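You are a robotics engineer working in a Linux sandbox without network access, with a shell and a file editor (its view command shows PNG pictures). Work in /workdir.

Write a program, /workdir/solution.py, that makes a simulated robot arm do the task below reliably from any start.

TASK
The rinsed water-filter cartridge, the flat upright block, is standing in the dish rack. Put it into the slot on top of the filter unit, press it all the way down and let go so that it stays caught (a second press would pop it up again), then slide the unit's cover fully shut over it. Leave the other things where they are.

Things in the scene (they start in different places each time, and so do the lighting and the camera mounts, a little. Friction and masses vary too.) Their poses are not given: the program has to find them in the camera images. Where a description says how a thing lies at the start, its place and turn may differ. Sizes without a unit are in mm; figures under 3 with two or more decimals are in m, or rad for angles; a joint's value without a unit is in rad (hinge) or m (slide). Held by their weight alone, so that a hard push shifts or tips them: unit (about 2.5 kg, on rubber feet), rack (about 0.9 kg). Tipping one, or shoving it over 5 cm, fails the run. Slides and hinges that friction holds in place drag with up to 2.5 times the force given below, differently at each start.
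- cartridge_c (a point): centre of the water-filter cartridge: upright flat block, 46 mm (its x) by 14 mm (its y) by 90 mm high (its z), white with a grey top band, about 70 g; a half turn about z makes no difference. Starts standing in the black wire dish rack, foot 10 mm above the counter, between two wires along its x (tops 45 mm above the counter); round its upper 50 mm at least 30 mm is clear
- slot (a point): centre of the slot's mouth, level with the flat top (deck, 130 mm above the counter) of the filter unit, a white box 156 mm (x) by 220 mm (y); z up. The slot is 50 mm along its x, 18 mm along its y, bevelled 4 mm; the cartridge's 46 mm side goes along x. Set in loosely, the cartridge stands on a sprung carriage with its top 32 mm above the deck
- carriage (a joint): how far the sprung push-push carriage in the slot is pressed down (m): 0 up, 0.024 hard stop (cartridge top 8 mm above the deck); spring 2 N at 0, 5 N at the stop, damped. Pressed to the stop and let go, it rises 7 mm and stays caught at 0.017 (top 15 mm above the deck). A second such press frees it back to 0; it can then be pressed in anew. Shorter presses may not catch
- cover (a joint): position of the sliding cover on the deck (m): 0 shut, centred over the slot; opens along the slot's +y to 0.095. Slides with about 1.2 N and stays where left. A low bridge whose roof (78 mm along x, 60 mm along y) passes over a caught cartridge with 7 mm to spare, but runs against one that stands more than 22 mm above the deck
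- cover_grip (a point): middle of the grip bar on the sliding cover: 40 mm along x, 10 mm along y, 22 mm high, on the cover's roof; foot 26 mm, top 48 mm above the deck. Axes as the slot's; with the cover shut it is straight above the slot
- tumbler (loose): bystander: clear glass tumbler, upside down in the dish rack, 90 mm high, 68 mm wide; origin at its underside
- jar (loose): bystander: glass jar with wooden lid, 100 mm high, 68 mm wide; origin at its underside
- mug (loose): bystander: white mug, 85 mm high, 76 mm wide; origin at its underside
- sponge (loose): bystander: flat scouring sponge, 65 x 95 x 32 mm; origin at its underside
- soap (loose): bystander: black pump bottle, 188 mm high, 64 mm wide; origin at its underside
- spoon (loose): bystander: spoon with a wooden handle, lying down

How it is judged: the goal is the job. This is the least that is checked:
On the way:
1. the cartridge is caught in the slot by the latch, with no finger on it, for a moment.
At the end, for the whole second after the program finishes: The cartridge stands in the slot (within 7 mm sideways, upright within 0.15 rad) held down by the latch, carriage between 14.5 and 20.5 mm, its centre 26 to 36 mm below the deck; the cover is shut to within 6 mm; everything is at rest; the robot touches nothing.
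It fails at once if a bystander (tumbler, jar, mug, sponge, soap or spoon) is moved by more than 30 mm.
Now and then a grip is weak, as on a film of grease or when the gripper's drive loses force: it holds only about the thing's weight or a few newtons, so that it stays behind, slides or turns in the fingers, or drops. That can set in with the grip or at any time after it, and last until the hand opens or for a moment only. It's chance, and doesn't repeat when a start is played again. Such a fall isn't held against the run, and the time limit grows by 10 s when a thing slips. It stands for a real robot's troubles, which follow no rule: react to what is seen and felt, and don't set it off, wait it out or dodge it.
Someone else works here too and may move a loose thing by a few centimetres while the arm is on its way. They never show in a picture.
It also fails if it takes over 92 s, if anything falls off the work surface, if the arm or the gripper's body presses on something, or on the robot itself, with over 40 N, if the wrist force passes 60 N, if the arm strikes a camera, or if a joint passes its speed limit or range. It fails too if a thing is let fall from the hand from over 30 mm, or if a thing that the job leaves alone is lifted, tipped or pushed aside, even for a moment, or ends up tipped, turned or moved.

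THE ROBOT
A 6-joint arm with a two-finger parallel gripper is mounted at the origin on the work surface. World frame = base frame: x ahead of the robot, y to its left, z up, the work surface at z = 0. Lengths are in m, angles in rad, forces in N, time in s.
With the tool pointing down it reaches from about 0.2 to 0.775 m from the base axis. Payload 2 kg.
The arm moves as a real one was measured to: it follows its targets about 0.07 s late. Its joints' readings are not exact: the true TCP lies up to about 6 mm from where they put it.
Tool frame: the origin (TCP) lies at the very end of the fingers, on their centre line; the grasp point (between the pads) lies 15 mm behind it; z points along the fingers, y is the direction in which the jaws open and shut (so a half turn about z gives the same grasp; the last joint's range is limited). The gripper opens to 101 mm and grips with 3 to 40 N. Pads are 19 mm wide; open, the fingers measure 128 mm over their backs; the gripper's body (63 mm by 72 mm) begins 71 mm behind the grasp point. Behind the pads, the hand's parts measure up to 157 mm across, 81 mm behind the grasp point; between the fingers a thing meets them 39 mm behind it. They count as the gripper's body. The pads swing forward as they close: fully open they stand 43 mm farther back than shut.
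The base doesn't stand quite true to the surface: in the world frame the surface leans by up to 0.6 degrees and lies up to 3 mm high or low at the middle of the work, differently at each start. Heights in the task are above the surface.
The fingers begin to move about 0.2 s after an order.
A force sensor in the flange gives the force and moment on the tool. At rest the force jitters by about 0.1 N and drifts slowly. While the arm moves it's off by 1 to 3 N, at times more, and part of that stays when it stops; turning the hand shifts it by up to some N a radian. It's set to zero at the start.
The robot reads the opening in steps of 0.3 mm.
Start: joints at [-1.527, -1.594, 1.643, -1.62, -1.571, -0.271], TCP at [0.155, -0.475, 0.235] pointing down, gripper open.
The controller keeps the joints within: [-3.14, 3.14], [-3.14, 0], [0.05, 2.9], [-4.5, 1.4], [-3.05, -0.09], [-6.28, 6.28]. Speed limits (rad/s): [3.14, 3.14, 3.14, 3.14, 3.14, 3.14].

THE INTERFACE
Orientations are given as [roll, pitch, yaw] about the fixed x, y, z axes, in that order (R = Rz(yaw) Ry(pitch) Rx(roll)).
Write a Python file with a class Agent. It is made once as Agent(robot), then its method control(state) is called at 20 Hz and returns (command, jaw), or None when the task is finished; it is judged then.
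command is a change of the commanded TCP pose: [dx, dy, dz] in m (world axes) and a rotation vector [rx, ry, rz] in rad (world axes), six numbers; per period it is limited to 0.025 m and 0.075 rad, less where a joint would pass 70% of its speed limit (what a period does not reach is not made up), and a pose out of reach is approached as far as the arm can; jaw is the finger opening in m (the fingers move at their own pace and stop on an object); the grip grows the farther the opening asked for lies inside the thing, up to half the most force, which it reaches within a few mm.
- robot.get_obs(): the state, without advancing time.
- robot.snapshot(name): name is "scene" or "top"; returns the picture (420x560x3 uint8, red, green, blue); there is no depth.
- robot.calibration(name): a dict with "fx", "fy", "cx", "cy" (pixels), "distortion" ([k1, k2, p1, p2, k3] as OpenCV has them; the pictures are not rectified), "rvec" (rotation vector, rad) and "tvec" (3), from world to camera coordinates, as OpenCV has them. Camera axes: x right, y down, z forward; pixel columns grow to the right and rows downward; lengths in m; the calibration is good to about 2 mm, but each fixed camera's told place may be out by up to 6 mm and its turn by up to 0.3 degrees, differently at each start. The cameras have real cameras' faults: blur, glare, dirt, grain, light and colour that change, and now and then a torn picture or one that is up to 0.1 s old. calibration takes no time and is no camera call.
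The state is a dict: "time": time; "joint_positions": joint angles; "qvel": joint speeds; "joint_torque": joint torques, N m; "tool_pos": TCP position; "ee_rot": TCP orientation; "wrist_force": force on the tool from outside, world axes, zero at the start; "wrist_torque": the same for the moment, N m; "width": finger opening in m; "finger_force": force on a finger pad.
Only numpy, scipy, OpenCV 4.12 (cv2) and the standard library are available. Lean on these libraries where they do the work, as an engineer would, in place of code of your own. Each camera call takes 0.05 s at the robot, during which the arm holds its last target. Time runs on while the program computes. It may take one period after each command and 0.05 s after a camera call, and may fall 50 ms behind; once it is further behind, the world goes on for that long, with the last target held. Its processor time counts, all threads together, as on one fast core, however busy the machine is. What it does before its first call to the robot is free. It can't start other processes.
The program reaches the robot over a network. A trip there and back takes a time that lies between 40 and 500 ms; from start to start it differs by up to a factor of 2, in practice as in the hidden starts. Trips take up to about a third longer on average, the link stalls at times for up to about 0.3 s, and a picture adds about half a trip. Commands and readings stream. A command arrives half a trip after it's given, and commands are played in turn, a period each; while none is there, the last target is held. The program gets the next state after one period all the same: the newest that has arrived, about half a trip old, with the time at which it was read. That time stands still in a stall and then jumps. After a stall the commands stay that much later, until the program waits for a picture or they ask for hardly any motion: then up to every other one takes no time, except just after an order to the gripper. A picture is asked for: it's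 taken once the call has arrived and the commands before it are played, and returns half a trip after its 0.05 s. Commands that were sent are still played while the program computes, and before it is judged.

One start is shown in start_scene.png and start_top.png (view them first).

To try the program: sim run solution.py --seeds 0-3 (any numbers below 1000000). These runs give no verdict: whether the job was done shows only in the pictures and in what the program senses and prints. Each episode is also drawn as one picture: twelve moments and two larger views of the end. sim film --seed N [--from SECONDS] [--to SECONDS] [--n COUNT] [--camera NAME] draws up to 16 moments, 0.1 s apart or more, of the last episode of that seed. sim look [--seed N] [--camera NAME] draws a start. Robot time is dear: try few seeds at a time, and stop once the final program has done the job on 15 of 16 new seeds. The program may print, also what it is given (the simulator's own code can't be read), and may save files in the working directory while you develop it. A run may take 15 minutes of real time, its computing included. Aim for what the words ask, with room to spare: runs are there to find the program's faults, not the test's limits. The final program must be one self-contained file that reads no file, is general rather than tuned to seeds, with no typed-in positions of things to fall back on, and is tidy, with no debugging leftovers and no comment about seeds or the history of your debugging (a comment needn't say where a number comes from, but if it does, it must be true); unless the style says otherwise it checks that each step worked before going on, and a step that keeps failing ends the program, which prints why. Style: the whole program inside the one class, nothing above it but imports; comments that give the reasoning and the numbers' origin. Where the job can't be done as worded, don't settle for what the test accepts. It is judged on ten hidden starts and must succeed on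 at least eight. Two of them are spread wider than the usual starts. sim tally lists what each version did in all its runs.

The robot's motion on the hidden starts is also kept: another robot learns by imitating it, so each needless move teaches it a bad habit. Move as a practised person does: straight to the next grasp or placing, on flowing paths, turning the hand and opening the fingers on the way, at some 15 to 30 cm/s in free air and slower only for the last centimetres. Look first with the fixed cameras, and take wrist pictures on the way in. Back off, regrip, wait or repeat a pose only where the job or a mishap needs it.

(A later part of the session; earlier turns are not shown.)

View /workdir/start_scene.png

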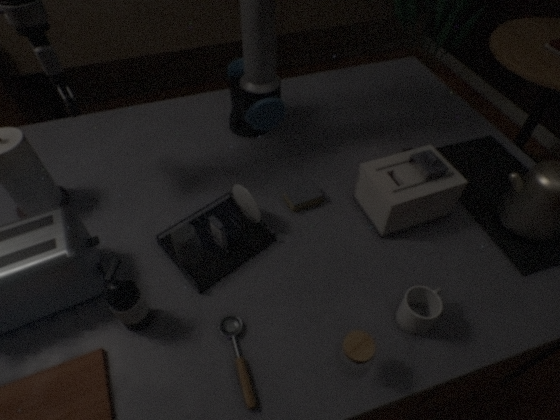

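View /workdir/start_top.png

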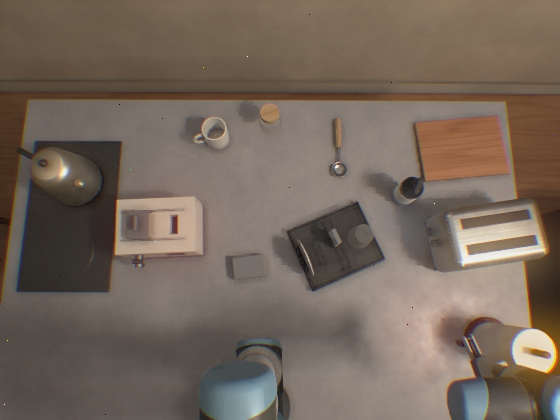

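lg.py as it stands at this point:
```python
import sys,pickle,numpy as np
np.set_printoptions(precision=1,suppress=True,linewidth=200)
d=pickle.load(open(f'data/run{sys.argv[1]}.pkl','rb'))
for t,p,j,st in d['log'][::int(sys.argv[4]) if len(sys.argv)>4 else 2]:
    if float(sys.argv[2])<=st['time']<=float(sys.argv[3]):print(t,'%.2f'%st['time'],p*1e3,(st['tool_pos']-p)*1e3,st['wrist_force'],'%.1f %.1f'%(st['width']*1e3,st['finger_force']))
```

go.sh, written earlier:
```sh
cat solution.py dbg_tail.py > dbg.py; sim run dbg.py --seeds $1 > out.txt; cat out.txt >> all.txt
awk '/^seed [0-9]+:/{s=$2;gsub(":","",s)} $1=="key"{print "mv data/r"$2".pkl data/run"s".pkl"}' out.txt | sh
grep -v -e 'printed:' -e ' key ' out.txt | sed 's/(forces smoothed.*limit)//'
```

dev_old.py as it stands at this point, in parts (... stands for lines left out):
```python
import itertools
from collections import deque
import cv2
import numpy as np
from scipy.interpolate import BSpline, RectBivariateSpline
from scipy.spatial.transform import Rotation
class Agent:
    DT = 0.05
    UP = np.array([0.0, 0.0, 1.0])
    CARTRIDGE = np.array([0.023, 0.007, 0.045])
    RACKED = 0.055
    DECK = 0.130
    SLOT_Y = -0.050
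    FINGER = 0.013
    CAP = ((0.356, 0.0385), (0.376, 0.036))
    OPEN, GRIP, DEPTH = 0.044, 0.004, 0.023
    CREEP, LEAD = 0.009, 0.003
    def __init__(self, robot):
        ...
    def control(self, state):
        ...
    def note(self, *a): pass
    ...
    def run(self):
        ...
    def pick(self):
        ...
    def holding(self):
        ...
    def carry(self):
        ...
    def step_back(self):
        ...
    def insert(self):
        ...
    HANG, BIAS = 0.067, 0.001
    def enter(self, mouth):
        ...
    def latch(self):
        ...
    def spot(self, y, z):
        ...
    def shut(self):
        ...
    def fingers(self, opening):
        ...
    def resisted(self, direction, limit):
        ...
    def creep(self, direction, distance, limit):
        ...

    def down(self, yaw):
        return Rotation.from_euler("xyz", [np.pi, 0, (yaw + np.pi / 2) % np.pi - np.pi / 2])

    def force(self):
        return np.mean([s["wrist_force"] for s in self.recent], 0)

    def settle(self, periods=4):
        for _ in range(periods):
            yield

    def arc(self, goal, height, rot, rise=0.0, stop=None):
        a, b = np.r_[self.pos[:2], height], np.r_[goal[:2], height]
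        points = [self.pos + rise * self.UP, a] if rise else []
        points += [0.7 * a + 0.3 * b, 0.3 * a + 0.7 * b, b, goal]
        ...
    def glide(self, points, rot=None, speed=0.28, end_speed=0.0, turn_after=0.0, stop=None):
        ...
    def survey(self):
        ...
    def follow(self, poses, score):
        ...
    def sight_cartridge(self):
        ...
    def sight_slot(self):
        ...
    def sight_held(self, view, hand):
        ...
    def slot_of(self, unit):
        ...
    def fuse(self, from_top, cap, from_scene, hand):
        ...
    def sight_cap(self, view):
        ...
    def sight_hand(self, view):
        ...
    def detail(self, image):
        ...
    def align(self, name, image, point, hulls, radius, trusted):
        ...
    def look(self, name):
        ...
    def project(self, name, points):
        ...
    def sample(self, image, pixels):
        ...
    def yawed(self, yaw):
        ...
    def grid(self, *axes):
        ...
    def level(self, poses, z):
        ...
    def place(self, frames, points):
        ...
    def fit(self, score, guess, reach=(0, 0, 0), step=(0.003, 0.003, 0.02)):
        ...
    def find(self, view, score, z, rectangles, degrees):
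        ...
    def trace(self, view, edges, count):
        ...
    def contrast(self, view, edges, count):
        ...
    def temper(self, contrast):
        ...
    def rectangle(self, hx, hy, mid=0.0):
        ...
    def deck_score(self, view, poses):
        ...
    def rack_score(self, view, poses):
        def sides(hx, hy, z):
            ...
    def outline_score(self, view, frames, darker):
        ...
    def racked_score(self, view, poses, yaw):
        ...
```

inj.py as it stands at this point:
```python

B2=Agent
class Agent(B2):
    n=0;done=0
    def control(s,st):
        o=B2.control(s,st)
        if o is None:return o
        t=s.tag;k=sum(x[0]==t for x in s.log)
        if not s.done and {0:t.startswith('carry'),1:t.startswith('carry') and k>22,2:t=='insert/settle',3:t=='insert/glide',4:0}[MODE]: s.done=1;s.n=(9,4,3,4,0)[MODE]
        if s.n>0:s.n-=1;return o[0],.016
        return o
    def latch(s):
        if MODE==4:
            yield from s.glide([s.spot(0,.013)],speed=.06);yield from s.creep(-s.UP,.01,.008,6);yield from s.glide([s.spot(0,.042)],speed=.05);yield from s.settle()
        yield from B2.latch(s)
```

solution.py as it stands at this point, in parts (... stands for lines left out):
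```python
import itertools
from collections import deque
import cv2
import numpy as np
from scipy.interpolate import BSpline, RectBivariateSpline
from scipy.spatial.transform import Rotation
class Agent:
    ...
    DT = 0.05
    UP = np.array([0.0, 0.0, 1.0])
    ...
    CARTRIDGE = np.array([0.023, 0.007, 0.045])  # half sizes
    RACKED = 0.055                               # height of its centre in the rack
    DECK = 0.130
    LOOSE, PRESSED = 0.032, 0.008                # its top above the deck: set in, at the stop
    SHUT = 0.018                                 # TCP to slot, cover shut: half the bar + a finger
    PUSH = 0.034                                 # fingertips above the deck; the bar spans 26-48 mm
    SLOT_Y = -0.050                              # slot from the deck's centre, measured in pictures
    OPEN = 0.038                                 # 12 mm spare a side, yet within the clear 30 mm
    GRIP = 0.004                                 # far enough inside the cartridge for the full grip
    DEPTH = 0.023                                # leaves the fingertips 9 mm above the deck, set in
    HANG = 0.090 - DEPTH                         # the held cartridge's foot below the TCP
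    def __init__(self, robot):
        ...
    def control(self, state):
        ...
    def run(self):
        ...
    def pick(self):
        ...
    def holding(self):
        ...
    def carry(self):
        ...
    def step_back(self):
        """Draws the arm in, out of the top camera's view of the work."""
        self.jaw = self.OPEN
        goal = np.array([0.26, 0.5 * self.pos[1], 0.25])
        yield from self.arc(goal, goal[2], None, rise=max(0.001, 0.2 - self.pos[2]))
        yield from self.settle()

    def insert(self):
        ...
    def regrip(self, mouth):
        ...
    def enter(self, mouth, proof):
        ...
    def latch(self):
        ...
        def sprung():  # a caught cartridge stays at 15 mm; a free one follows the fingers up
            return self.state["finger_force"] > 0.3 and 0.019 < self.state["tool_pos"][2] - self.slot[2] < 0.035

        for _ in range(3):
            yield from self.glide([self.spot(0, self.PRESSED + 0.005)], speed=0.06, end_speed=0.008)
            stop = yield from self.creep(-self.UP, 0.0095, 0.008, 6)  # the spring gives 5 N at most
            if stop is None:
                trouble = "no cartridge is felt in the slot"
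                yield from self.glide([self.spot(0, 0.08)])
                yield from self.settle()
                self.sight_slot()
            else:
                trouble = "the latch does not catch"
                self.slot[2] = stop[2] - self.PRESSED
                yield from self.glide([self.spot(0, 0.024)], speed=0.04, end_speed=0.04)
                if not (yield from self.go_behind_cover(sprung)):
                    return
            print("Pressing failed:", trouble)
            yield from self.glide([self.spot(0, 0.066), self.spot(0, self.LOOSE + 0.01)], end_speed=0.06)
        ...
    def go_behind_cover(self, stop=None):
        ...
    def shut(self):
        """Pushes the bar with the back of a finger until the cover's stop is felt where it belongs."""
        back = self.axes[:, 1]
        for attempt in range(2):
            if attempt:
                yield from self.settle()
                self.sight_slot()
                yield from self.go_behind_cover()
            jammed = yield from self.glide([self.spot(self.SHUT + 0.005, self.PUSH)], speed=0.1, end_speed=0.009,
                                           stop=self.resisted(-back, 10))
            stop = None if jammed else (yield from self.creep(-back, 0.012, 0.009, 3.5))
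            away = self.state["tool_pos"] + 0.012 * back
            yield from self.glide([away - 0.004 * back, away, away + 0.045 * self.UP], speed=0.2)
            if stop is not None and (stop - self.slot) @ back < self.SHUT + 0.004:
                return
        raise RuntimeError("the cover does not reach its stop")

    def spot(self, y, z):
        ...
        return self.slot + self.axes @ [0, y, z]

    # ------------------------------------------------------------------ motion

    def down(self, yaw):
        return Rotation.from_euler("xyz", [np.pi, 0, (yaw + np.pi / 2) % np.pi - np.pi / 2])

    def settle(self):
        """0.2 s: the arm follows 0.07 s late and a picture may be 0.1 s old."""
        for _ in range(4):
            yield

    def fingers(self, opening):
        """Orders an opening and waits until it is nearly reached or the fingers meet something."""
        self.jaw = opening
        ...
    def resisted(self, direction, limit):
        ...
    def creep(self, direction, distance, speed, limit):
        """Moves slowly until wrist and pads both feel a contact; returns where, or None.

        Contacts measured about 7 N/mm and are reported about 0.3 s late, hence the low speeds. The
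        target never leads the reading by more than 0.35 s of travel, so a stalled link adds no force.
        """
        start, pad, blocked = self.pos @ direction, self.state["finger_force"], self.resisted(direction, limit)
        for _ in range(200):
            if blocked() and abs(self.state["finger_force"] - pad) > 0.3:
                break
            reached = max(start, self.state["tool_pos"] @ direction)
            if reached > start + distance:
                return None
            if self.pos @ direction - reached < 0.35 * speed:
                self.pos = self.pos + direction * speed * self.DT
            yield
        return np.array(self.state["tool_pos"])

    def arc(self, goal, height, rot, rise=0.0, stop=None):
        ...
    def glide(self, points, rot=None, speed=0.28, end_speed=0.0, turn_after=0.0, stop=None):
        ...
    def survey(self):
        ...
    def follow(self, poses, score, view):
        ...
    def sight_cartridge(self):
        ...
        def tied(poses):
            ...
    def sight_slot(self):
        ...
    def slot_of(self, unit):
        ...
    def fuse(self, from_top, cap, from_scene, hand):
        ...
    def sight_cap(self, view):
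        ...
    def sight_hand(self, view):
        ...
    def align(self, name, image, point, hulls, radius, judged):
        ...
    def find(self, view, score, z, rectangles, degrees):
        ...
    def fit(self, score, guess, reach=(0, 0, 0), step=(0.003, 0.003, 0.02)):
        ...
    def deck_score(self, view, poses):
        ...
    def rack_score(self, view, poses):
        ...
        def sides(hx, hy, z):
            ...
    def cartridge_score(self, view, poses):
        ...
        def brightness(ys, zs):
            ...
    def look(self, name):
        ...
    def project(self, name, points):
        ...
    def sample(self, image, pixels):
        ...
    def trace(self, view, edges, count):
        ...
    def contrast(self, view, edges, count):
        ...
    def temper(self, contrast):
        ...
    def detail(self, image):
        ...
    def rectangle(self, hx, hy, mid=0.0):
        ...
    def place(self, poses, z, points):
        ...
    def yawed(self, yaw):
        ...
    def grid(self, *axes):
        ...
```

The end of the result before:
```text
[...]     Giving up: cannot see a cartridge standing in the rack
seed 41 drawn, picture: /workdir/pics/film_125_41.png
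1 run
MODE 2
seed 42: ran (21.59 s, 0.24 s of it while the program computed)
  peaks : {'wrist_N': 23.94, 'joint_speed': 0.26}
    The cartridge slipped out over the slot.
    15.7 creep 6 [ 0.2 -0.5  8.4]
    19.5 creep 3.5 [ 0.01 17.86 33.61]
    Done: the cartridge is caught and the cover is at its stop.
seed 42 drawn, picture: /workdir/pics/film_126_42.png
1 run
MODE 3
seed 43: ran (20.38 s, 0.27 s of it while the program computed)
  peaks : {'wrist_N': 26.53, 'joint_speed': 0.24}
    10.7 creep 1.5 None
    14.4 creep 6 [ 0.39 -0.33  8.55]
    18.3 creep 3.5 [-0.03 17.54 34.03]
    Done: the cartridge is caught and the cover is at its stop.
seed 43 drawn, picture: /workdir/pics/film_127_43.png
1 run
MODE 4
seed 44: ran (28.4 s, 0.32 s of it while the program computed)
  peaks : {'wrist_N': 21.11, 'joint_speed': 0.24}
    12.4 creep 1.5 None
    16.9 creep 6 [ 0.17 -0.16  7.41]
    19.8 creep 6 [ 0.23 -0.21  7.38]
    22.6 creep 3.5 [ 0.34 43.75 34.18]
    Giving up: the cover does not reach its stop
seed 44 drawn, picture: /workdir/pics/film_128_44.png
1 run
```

```bash
cd /workdir; python3 lg.py 44 19.7 21.0 1;  python3 lg.py 44 22 23.5 2; python3 lg.py 43 14.5 15.5 1
```

View /workdir/pics/film_125_41.png

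```text
latch/latch/creep/creep 19.72 [ 537.6 -256.   131.9] [ 0.2 -0.2  2.5] [-4.3 -0.5  5.9] 0.0 2.8
latch/latch/glide 19.77 [ 537.6 -256.   132.6] [ 0.2 -0.2  1.6] [-4.6 -0.3  8.5] 0.0 4.1
latch/latch/glide 19.82 [ 537.6 -256.   134.5] [ 0.3 -0.3 -0.4] [-4.8 -0.  11.7] 0.0 5.8
latch/latch/glide 19.86 [ 537.6 -256.   136.5] [ 0.4 -0.4 -2.3] [-5.1  0.  12.1] 0.0 6.1
latch/latch/glide 19.91 [ 537.6 -256.   138.4] [ 0.4 -0.5 -4.4] [-5.   0.2 14.4] 0.0 7.0
latch/latch/glide 19.96 [ 537.6 -256.   140.4] [ 0.5 -0.5 -6.4] [-5.6  0.1 18. ] 0.0 8.7
latch/latch/glide 20.02 [ 537.6 -256.   142.4] [ 0.6 -0.7 -8.5] [-6.5  0.2 21.6] 0.0 10.6
latch/latch/glide 20.06 [ 537.6 -256.   144.4] [  0.6  -0.7 -10.4] [-6.   0.2 17.8] 0.0 8.9
latch/latch/glide 20.10 [ 537.6 -256.   146.3] [  0.4  -0.5 -12. ] [-4.4 -0.7  8.3] 0.0 3.9
latch/latch/glide 20.17 [ 537.6 -256.   148.3] [  0.   -0.1 -12.8] [-3.6 -0.9  1.4] 0.0 0.8
latch/latch/glide 20.22 [ 537.6 -256.   150.3] [  0.   -0.  -13.1] [-4.1 -0.7  1.1] 0.0 0.6
latch/latch/go_behind_cover/glide 20.27 [ 537.6 -256.   153. ] [  0.   -0.1 -13.9] [-3.9 -0.9  0.7] 0.0 0.4
latch/latch/go_behind_cover/glide 20.31 [ 537.6 -255.8  157.2] [ -0.   -0.3 -16.5] [-3.6 -1.  -0.5] 0.0 0.0
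latch/latch/go_behind_cover/glide 20.36 [ 537.7 -255.1  162.8] [ -0.1  -0.9 -20.2] [-3.1 -1.  -0.2] 0.0 0.2
latch/latch/go_behind_cover/glide 20.40 [ 537.9 -253.6  169.8] [ -0.3  -2.5 -25.5] [-2.9 -0.2 -0.7] 0.0 0.1
latch/latch/go_behind_cover/glide 20.43 [ 538.3 -250.2  177.8] [ -0.6  -5.9 -32.5] [-3.2 -0.3 -0.5] 0.0 0.1
latch/latch/go_behind_cover/glide 20.52 [ 539.  -243.8  185.1] [ -1.4 -12.3 -36.3] [-2.7  0.1 -0.5] -0.0 0.0
latch/latch/go_behind_cover/glide 20.57 [ 540.  -235.   189.7] [ -2.4 -20.9 -38.2] [-3.1 -0.7 -0.9] -0.0 0.0
latch/latch/go_behind_cover/glide 20.62 [ 541.1 -225.3  191.7] [ -3.5 -30.5 -36.9] [-3.  -0.5  0.1] -0.0 0.0
latch/latch/go_behind_cover/glide 20.68 [ 542.2 -215.4  192.3] [ -4.6 -40.1 -33.9] [-3.4 -0.4 -0.8] -0.0 0.0
latch/latch/go_behind_cover/glide 20.72 [ 543.3 -205.5  192.3] [ -5.8 -49.3 -29.6] [-3.3 -1.2 -1.7] -0.0 0.0
latch/latch/go_behind_cover/glide 20.77 [ 544.4 -195.6  192.3] [ -6.7 -57.6 -22.8] [-2.2 -1.8 -0.8] -0.0 0.0
latch/latch/go_behind_cover/glide 20.82 [ 545.5 -185.7  192.3] [ -7.2 -63.2 -14. ] [-2.9 -1.7  0.3] -0.0 0.0
latch/latch/go_behind_cover/glide 20.88 [ 546.7 -175.8  192.3] [ -7.4 -66.7  -7.1] [-2.6 -2.5  0.9] -0.0 0.0
latch/latch/go_behind_cover/glide 20.88 [ 547.8 -165.9  192.3] [ -8.4 -75.3  -6.2] [-2.9 -1.6  1.7] -0.0 0.0
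latch/latch/go_behind_cover/glide 20.93 [ 548.9 -156.   192.3] [ -8.6 -78.   -2.6] [-3.1 -2.1  2. ] -0.0 0.0
latch/latch/go_behind_cover/glide 20.97 [ 550.  -146.1  191.9] [ -8.8 -79.9  -0.4] [-3.  -2.   0.1] -0.0 0.0
shut/glide 22.00 [ 544.2 -197.1  160.3] [ 4.  35.6  0. ] [-3.4  2.8  1.5] -0.0 1.3
shut/glide 22.12 [ 543.2 -206.6  160.3] [ 3.9 34.   0.1] [-3.9  2.3  2.3] -0.0 1.3
shut/glide 22.22 [ 542.1 -216.2  160.3] [ 3.8 34.   0.1] [-4.   3.1  2.2] -0.0 1.3
shut/glide 22.29 [ 541.  -225.7  160.3] [ 4.1 36.3  0.1] [-4.5  3.1  2.6] -0.0 1.3
shut/glide 22.32 [ 540.3 -232.1  160.3] [ 4.6 40.3  0.1] [-4.2  1.8  1.7] -0.0 1.3
shut/creep/creep 22.32 [ 540.1 -233.6  160.3] [ 4.7 41.9  0.1] [-4.2  1.8  1.7] -0.0 1.3
shut/glide 22.62 [ 540.5 -230.8  160.3] [ 2.1 16.   0.2] [-1.5 11.8  6.1] 0.0 6.1
shut/glide 22.71 [ 541.5 -222.4  160.5] [ 1.   6.9 -0. ] [-1.3 20.9  7. ] 0.0 9.6
shut/glide 22.80 [ 543.2 -208.9  163.7] [ -1.4 -13.5  -3.2] [-2.  13.4  5.8] 0.0 6.7
shut/glide 22.92 [ 544.1 -201.7  180. ] [ -3.1 -28.5 -19.4] [-1.9 13.   7.3] 0.0 6.8
shut/glide 23.01 [ 544.2 -200.8  194.1] [ -3.4 -30.8 -33.6] [-1.5 13.2  7.9] 0.0 7.0
shut/glide 23.12 [ 544.2 -200.7  202.6] [ -3.3 -28.6 -42.1] [-3.4 -1.8  1. ] -0.0 0.0
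shut/glide 23.23 [ 544.2 -200.7  205.5] [ -2.5 -19.8 -44.8] [-4.  -1.9 -0.1] -0.0 0.0
shut/settle 23.31 [ 544.2 -200.7  205.5] [ -1.4  -8.8 -41.2] [-2.8 -1.3 -1.6] -0.0 0.0
shut/settle 23.42 [ 544.2 -200.7  205.5] [ -0.2  -1.  -25. ] [-3.7 -0.7  0.3] -0.0 0.0
latch/latch/glide 14.55 [ 509.6 -245.5  140.1] [ 0.6 -0.7 -3.5] [-6.6  2.2 23.6] 0.0 11.5
latch/latch/glide 14.59 [ 509.6 -245.5  142. ] [ 0.7 -0.8 -5.4] [-7.1  2.3 26.7] 0.0 13.0
latch/latch/glide 14.65 [ 509.6 -245.5  143.8] [ 0.8 -0.9 -7.2] [-7.   2.3 26.2] 0.0 12.8
latch/latch/glide 14.68 [ 509.6 -245.5  145.6] [ 0.7 -0.8 -8.9] [-6.2  2.1 20. ] 0.0 9.8
latch/latch/glide 14.74 [ 509.6 -245.5  147.4] [  0.3  -0.4 -10.1] [-3.5  0.8  2.5] 0.0 1.1
latch/latch/glide 14.79 [ 509.6 -245.5  149.3] [  0.   -0.1 -10.9] [-2.8  1.   1.3] 0.0 0.9
latch/latch/glide 14.79 [ 509.6 -245.5  151.1] [  0.   -0.1 -12.7] [-2.8  1.   1.3] 0.0 0.9
latch/latch/glide 14.91 [ 509.6 -245.5  152.9] [  0.   -0.  -10.6] [-3.3 -0.  -0.5] 0.0 0.0
latch/latch/go_behind_cover/glide 14.96 [ 509.6 -245.5  155.4] [ -0.   -0.  -11.3] [-3.9 -0.1 -0.1] -0.0 0.0
latch/latch/go_behind_cover/glide 15.01 [ 509.6 -245.3  159.2] [ -0.   -0.2 -13.6] [-3.1 -0.2 -0.2] -0.0 0.0
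latch/latch/go_behind_cover/glide 15.04 [ 509.7 -244.8  164.3] [ -0.1  -0.7 -17.8] [-3.5  0.4  0.2] -0.0 0.0
latch/latch/go_behind_cover/glide 15.10 [ 509.9 -243.6  170.7] [ -0.3  -2.  -22.2] [-3.1  0.2 -0.1] -0.0 0.0
latch/latch/go_behind_cover/glide 15.15 [ 510.4 -240.9  178.2] [ -0.8  -4.6 -27.8] [-3.   0.6 -0.2] -0.0 0.0
latch/latch/go_behind_cover/glide 15.20 [ 511.2 -235.7  185.7] [ -1.6  -9.8 -33.4] [-2.8  0.1 -0. ] -0.0 0.0
latch/latch/go_behind_cover/glide 15.26 [ 512.5 -227.9  191.1] [ -2.9 -17.5 -36.1] [-2.8  0.6 -0.4] -0.0 0.0
latch/latch/go_behind_cover/glide 15.30 [ 514.  -218.9  193.8] [ -4.4 -26.3 -36.1] [-2.6  0.4 -0.4] -0.0 0.0
latch/latch/go_behind_cover/glide 15.35 [ 515.5 -209.5  194.8] [ -5.9 -35.3 -32.4] [-2.1  0.2 -0.6] -0.0 0.0
latch/latch/go_behind_cover/glide 15.41 [ 517.1 -200.1  194.9] [ -7.3 -43.5 -25.6] [-2.5 -1.  -0.9] -0.0 0.0
latch/latch/go_behind_cover/glide 15.46 [ 518.6 -190.6  194.9] [ -8.4 -50.5 -18.5] [-3.1 -1.1 -0.3] -0.0 0.0
```

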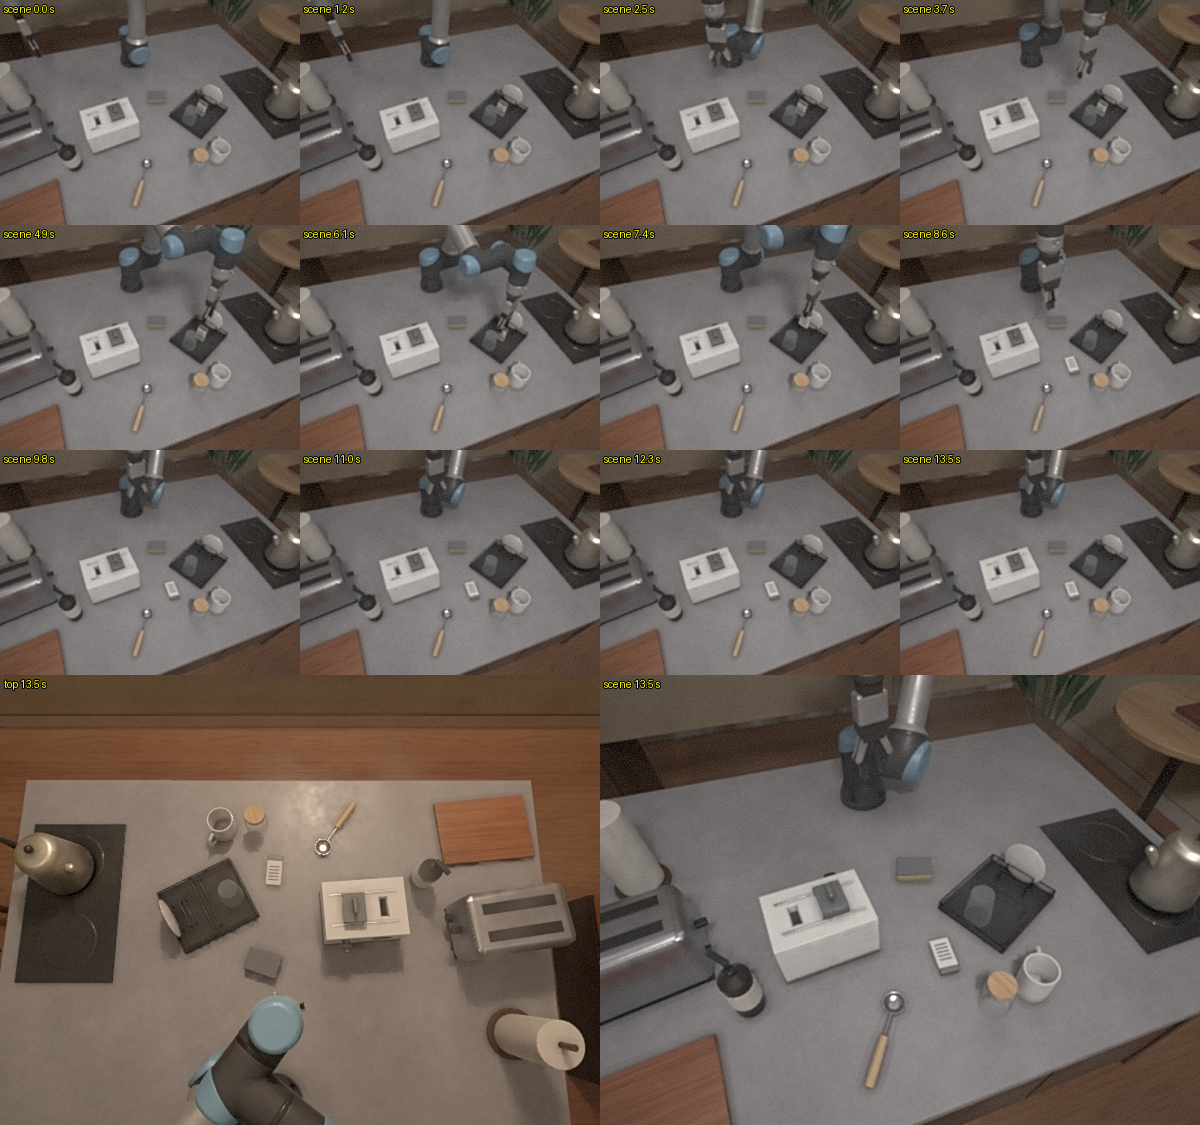

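```bash
cd /workdir; python3 - <<'E'
t=open('solution.py').read()
def rep(a,b):
    global t
    assert a in t,a
    t=t.replace(a,b)
rep('''                yield from self.glide([self.spot(0, 0.024)], speed=0.04, end_speed=0.04)
''','''                yield from self.glide([self.spot(0, 0.0195)], speed=0.05)
                yield from self.settle(6)  # the damped carriage needs a moment to follow
''')
rep('> 0.3 and 0.019 < self.state["tool_pos"]','> 0.25 and 0.018 < self.state["tool_pos"]')
rep('''    def settle(self):
        """0.2 s: the arm follows 0.07 s late and a picture may be 0.1 s old."""
        for _ in range(4):''','''    def settle(self, periods=4):
        """As a rule 0.2 s: the arm follows 0.07 s late and a picture may be 0.1 s old."""
        for _ in range(periods):''')
rep("[0.26, 0.5 *","[0.28, 0.5 *")
open('solution.py','w').write(t)
E
(cat tail0.py inj.py; echo MODE=4) > dbg_tail.py; sh go.sh 44-45;  python3 lg.py 44 20 21 1 | cut -c1-150;python3 lg.py 45 17 24 1 | grep go_beh | head -9; cp tail0.py dbg_tail.py; python3 lg.py 40 5.3 9 3
```

```text
seed 44: stopped at 22.06 s: the force at the wrist passed 60 N (22.06 s, 0.29 s of it while the program computed)
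  peaks : {'wrist_N': 60.54, 'joint_speed': 0.24}
    12.5 creep 1.5 None
    17.1 creep 6 [ 0.37 -0.31  7.22]
    20.0 creep 6 [ 0.25 -0.21  7.31]
    Pressing failed: the latch does not catch
    21.9 creep 6 [ 0.35 -0.26 19.04]
seed 45: ran (27.57 s, 0.35 s of it while the program computed)
  peaks : {'wrist_N': 22.61, 'joint_speed': 0.22}
    11.8 creep 1.5 None
    16.1 creep 6 [ 0.18 -0.24  7.74]
    18.9 creep 6 [ 0.26 -0.32  7.7 ]
    Pressing failed: the latch does not catch
    20.7 creep 6 [ 0.17 -0.2  17.96]
    Pressing failed: the latch does not catch
    24.1 creep 6 None
    Pressing failed: no cartridge is felt in the slot
    Giving up: no cartridge is felt in the slot
seed 44 drawn, picture: /workdir/pics/film_130_44.png
seed 45 drawn, picture: /workdir/pics/film_130_45.png
2 run
latch/latch/glide 20.02 [ 537.6 -256.   142.4] [ 0.6 -0.7 -8.5] [-6.5  0.2 21.6] 0.0 10.6
latch/latch/glide 20.06 [ 537.6 -256.   144.4] [  0.6  -0.7 -10.4] [-6.   0.2 17.8] 0.0 8.9
latch/latch/glide 20.10 [ 537.6 -256.   146.3] [  0.4  -0.5 -12. ] [-4.4 -0.7  8.3] 0.0 3.9
latch/latch/glide 20.17 [ 537.6 -256.   148.3] [  0.   -0.1 -12.8] [-3.6 -0.9  1.4] 0.0 0.8
latch/latch/glide 20.22 [ 537.6 -256.   150.3] [  0.   -0.  -13.1] [-4.1 -0.7  1.1] 0.0 0.6
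latch/latch/go_behind_cover/glide 20.27 [ 537.6 -256.   153. ] [  0.   -0.1 -13.9] [-3.9 -0.9  0.7] 0.0 0.4
latch/latch/go_behind_cover/glide 20.31 [ 537.6 -255.8  157.2] [ -0.   -0.3 -16.5] [-3.6 -1.  -0.5] 0.0 0.0
latch/latch/go_behind_cover/glide 20.36 [ 537.7 -255.1  162.8] [ -0.1  -0.9 -20.2] [-3.1 -1.  -0.2] 0.0 0.2
latch/latch/go_behind_cover/glide 20.40 [ 537.9 -253.6  169.8] [ -0.3  -2.5 -25.5] [-2.9 -0.2 -0.7] 0.0 0.1
latch/latch/go_behind_cover/glide 20.43 [ 538.3 -250.2  177.8] [ -0.6  -5.9 -32.5] [-3.2 -0.3 -0.5] 0.0 0.1
latch/latch/go_behind_cover/glide 20.52 [ 539.  -243.8  185.1] [ -1.4 -12.3 -36.3] [-2.7  0.1 -0.5] -0.0 0.0
latch/latch/go_behind_cover/glide 20.57 [ 540.  -235.   189.7] [ -2.4 -20.9 -38.2] [-3.1 -0.7 -0.9] -0.0 0.0
latch/latch/go_behind_cover/glide 20.62 [ 541.1 -225.3  191.7] [ -3.5 -30.5 -36.9] [-3.  -0.5  0.1] -0.0 0.0
latch/latch/go_behind_cover/glide 20.68 [ 542.2 -215.4  192.3] [ -4.6 -40.1 -33.9] [-3.4 -0.4 -0.8] -0.0 0.0
latch/latch/go_behind_cover/glide 20.72 [ 543.3 -205.5  192.3] [ -5.8 -49.3 -29.6] [-3.3 -1.2 -1.7] -0.0 0.0
latch/latch/go_behind_cover/glide 20.77 [ 544.4 -195.6  192.3] [ -6.7 -57.6 -22.8] [-2.2 -1.8 -0.8] -0.0 0.0
latch/latch/go_behind_cover/glide 20.82 [ 545.5 -185.7  192.3] [ -7.2 -63.2 -14. ] [-2.9 -1.7  0.3] -0.0 0.0
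latch/latch/go_behind_cover/glide 20.88 [ 546.7 -175.8  192.3] [ -7.4 -66.7  -7.1] [-2.6 -2.5  0.9] -0.0 0.0
latch/latch/go_behind_cover/glide 20.88 [ 547.8 -165.9  192.3] [ -8.4 -75.3  -6.2] [-2.9 -1.6  1.7] -0.0 0.0
latch/latch/go_behind_cover/glide 20.93 [ 548.9 -156.   192.3] [ -8.6 -78.   -2.6] [-3.1 -2.1  2. ] -0.0 0.0
latch/latch/go_behind_cover/glide 20.97 [ 550.  -146.1  191.9] [ -8.8 -79.9  -0.4] [-3.  -2.   0.1] -0.0 0.0
latch/latch/go_behind_cover/glide 21.50 [ 495.9 -174.8  159.3] [ 0.1 -0.1 -2. ] [-3.7  2.8 -0.2] -0.0 0.0
latch/latch/go_behind_cover/glide 21.54 [ 495.9 -174.8  160.8] [ 0.1 -0.1 -2.9] [-3.8  2.8 -0.1] -0.0 0.0
latch/latch/go_behind_cover/glide 21.59 [ 495.9 -174.7  164.4] [ 0.1 -0.2 -6.5] [-3.8  2.6 -0.2] -0.0 0.0
latch/latch/go_behind_cover/glide 21.62 [ 495.8 -174.3  169.4] [  0.1  -0.6 -11.4] [-3.6  2.8 -0.4] -0.0 0.0
pick/fingers 5.43 [ 581.5 -265.4   74. ] [-0.1  0.1 -0.2] [-0.1 -0.3  1. ] 38.0 0.0
pick/fingers 5.58 [ 581.5 -265.4   74. ] [ 0.  0. -0.] [-0.3 -0.6  0.6] 35.1 0.0
pick/fingers 5.69 [ 581.5 -265.4   74. ] [ 0.  0. -0.] [-0.3 -0.5  0.7] 20.4 0.0
carry/arc/glide 5.88 [ 581.5 -265.4   80.7] [ 0.1 -0.  -6.6] [-0.  -0.2  1.5] 13.4 17.8
carry/arc/glide 6.00 [ 581.5 -265.4  100.3] [  0.   -0.  -26.3] [ 0.1 -0.2  0.8] 13.7 5.7
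carry/arc/glide 6.17 [ 581.5 -265.1  133.1] [ -0.1  -0.2 -55.3] [ 0.7 -0.5 -1.8] 13.7 4.3
carry/arc/glide 6.32 [ 581.2 -263.2  174.3] [  0.1  -2.1 -82.4] [ 0.8 -0.  -1.5] 15.9 0.0
carry/arc/glide 6.47 [ 580.3 -254.7  214.7] [  1.1 -10.4 -94.5] [ 1.1 -0.3 -0.6] 15.9 0.0
carry/arc/glide 6.63 [ 576.9 -226.1  242.9] [  4.5 -37.9 -80.8] [-0.8  0.4  0. ] 15.9 0.0
step_back/arc/glide 6.77 [ 571.2 -198.7  250.3] [  9.7 -60.7 -51.6] [-0.3 -2.6 -0.4] 4.8 0.0
step_back/arc/glide 6.91 [ 553.9 -193.2  250.1] [ 25.  -48.7 -17.7] [ 0.2 -2.8  0.3] 4.1 0.0
step_back/arc/glide 7.08 [ 524.3 -183.8  250. ] [ 49.3 -18.   -0.3] [-0.2  2.1  1.2] 4.1 0.0
step_back/arc/glide 7.23 [ 485.5 -171.5  250. ] [ 74.5 -23.5   0.2] [ 0.4 -0.3  0.8] 5.1 0.0
step_back/arc/glide 7.36 [ 446.3 -159.   250. ] [ 92.9 -29.6  -0.1] [ 0.7  0.2 -0.3] 20.7 0.0
step_back/arc/glide 7.53 [ 407.  -146.5  250. ] [ 92.2 -29.4   0. ] [ 1.  -0.6 -0.1] 38.0 0.0
step_back/arc/glide 7.67 [ 367.8 -134.   250. ] [ 94.3 -30.    0.1] [ 2.  -0.5  0.1] 38.0 0.0
step_back/arc/glide 7.82 [ 328.5 -121.6  250. ] [ 94.3 -30.    0.1] [ 0.2  0.2 -0.9] 38.0 0.0
step_back/arc/glide 7.94 [ 293.7 -110.5  250. ] [ 96.5 -30.7   0.1] [ 0.4 -0.4  0.2] 38.0 0.0
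step_back/arc/glide 8.10 [ 271.  -103.3  250. ] [ 77.7 -24.8   0.1] [ 0.5 -1.4 -0. ] 38.0 0.0
step_back/arc/glide 8.22 [ 260.7 -100.   250. ] [ 55.7 -17.8   0.2] [ 0.5 -0.6 -0.5] 38.0 0.0
step_back/settle 8.42 [260.  -99.8 250. ] [19.  -6.1  0.2] [-1.   0.2 -1.2] 38.0 0.0
pick/arc/glide 8.57 [ 261.4 -100.5  249.9] [ 2.4 -0.5  0.3] [-0.9 -0.1 -0.3] 38.0 0.0
```

```bash
cd /workdir; python3 - <<'E'
t=open('solution.py').read()
def rep(a,b):
    global t
    assert a in t,a
    t=t.replace(a,b)
i=t.index('        """\n        start, pad, blocked');j=t.index("    def arc(")
t=t[:i]+'''        Until the readings have caught up with the start, only a hard contact counts.
        """
        start, hard = self.pos @ direction, self.resisted(direction, 14)
        light = pad = None
        for _ in range(200):
            reached = self.state["tool_pos"] @ direction
            if light is None and reached > start - 0.001:
                light, pad = self.resisted(direction, limit), self.state["finger_force"]
            if hard() or (light and light() and abs(self.state["finger_force"] - pad) > 0.3):
                break
            if reached > start + distance:
                return None
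            if self.pos @ direction - max(start, reached) < 0.35 * speed:
                self.pos = self.pos + direction * speed * self.DT
            yield
        return np.array(self.state["tool_pos"])

'''+t[j:]
rep('''0.0095, 0.008, 6)  # the spring gives 5 N at most
            if stop is None:
                trouble = "no cartridge is felt in the slot"''','''0.0095, 0.008, 4.5)  # the spring adds only 1 N on this stretch
            if stop is None or stop[2] - self.slot[2] > self.PRESSED + 0.0045:
                trouble = "the carriage's stop is not felt at its height"''')
rep("self.spot(0, self.LOOSE + 0.01)], end_speed=0.06)","self.spot(0, self.LOOSE + 0.01)], speed=0.15, end_speed=0.06)")
rep("self.SHUT + 0.005, self.PUSH","self.SHUT + 0.006, self.PUSH");rep("self.creep(-back, 0.012,","self.creep(-back, 0.013,")
open('solution.py','w').write(t)
t=open('inj.py').read()
rep("        o=B2.control(s,st)\n        if o is None:return o\n","""        if MODE==0 and not s.done and s.tag.startswith('carry') and st['tool_pos'][2]>.1: st=dict(st,width=.005);s.done=1
        o=B2.control(s,st)
        if o is None:return o
        if MODE==0:return o if s.done else (o[0],max(o[1],.016))
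""")
open('inj.py','w').write(t)
E
(cat tail0.py inj.py; echo MODE=4) > dbg_tail.py; sh go.sh 44-45; (cat tail0.py inj.py; echo MODE=0) > dbg_tail.py; sh go.sh 46; cp tail0.py dbg_tail.py
```

```text
seed 44: stopped at 22.05 s: the force at the wrist passed 60 N (22.05 s, 0.29 s of it while the program computed)
  peaks : {'wrist_N': 60.04, 'joint_speed': 0.24}
    12.4 creep 1.5 None
    17.1 creep 6 [ 0.51 -0.4   7.13]
    20.0 creep 4.5 [ 0.26 -0.24  7.34]
    Pressing failed: the latch does not catch
    21.9 creep 4.5 [ 0.36 -0.26 19.05]
seed 45: ran (27.83 s, 0.26 s of it while the program computed)
  peaks : {'wrist_N': 28.0, 'joint_speed': 0.22}
    11.9 creep 1.5 None
    16.1 creep 6 [ 0.24 -0.32  7.88]
    18.9 creep 4.5 [ 0.16 -0.2   7.95]
    Pressing failed: the latch does not catch
    21.7 creep 4.5 [ 0.36 -0.44  7.81]
    25.8 creep 3.5 [-0.14 17.59 33.84]
    Done: the cartridge is caught and the cover is at its stop.
seed 44 drawn, picture: /workdir/pics/film_132_44.png
seed 45 drawn, picture: /workdir/pics/film_132_45.png
2 run
seed 46: ran (25.99 s, 0.33 s of it while the program computed)
  peaks : {'wrist_N': 24.73, 'joint_speed': 0.22}
    The cartridge is not in the fingers.
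    15.6 creep 1.5 None
    19.9 creep 4.5 [ 0.23 -0.47  6.1 ]
    23.9 creep 3.5 [-0.05 18.52 33.97]
    Done: the cartridge is caught and the cover is at its stop.
seed 46 drawn, picture: /workdir/pics/film_133_46.png
1 run
```

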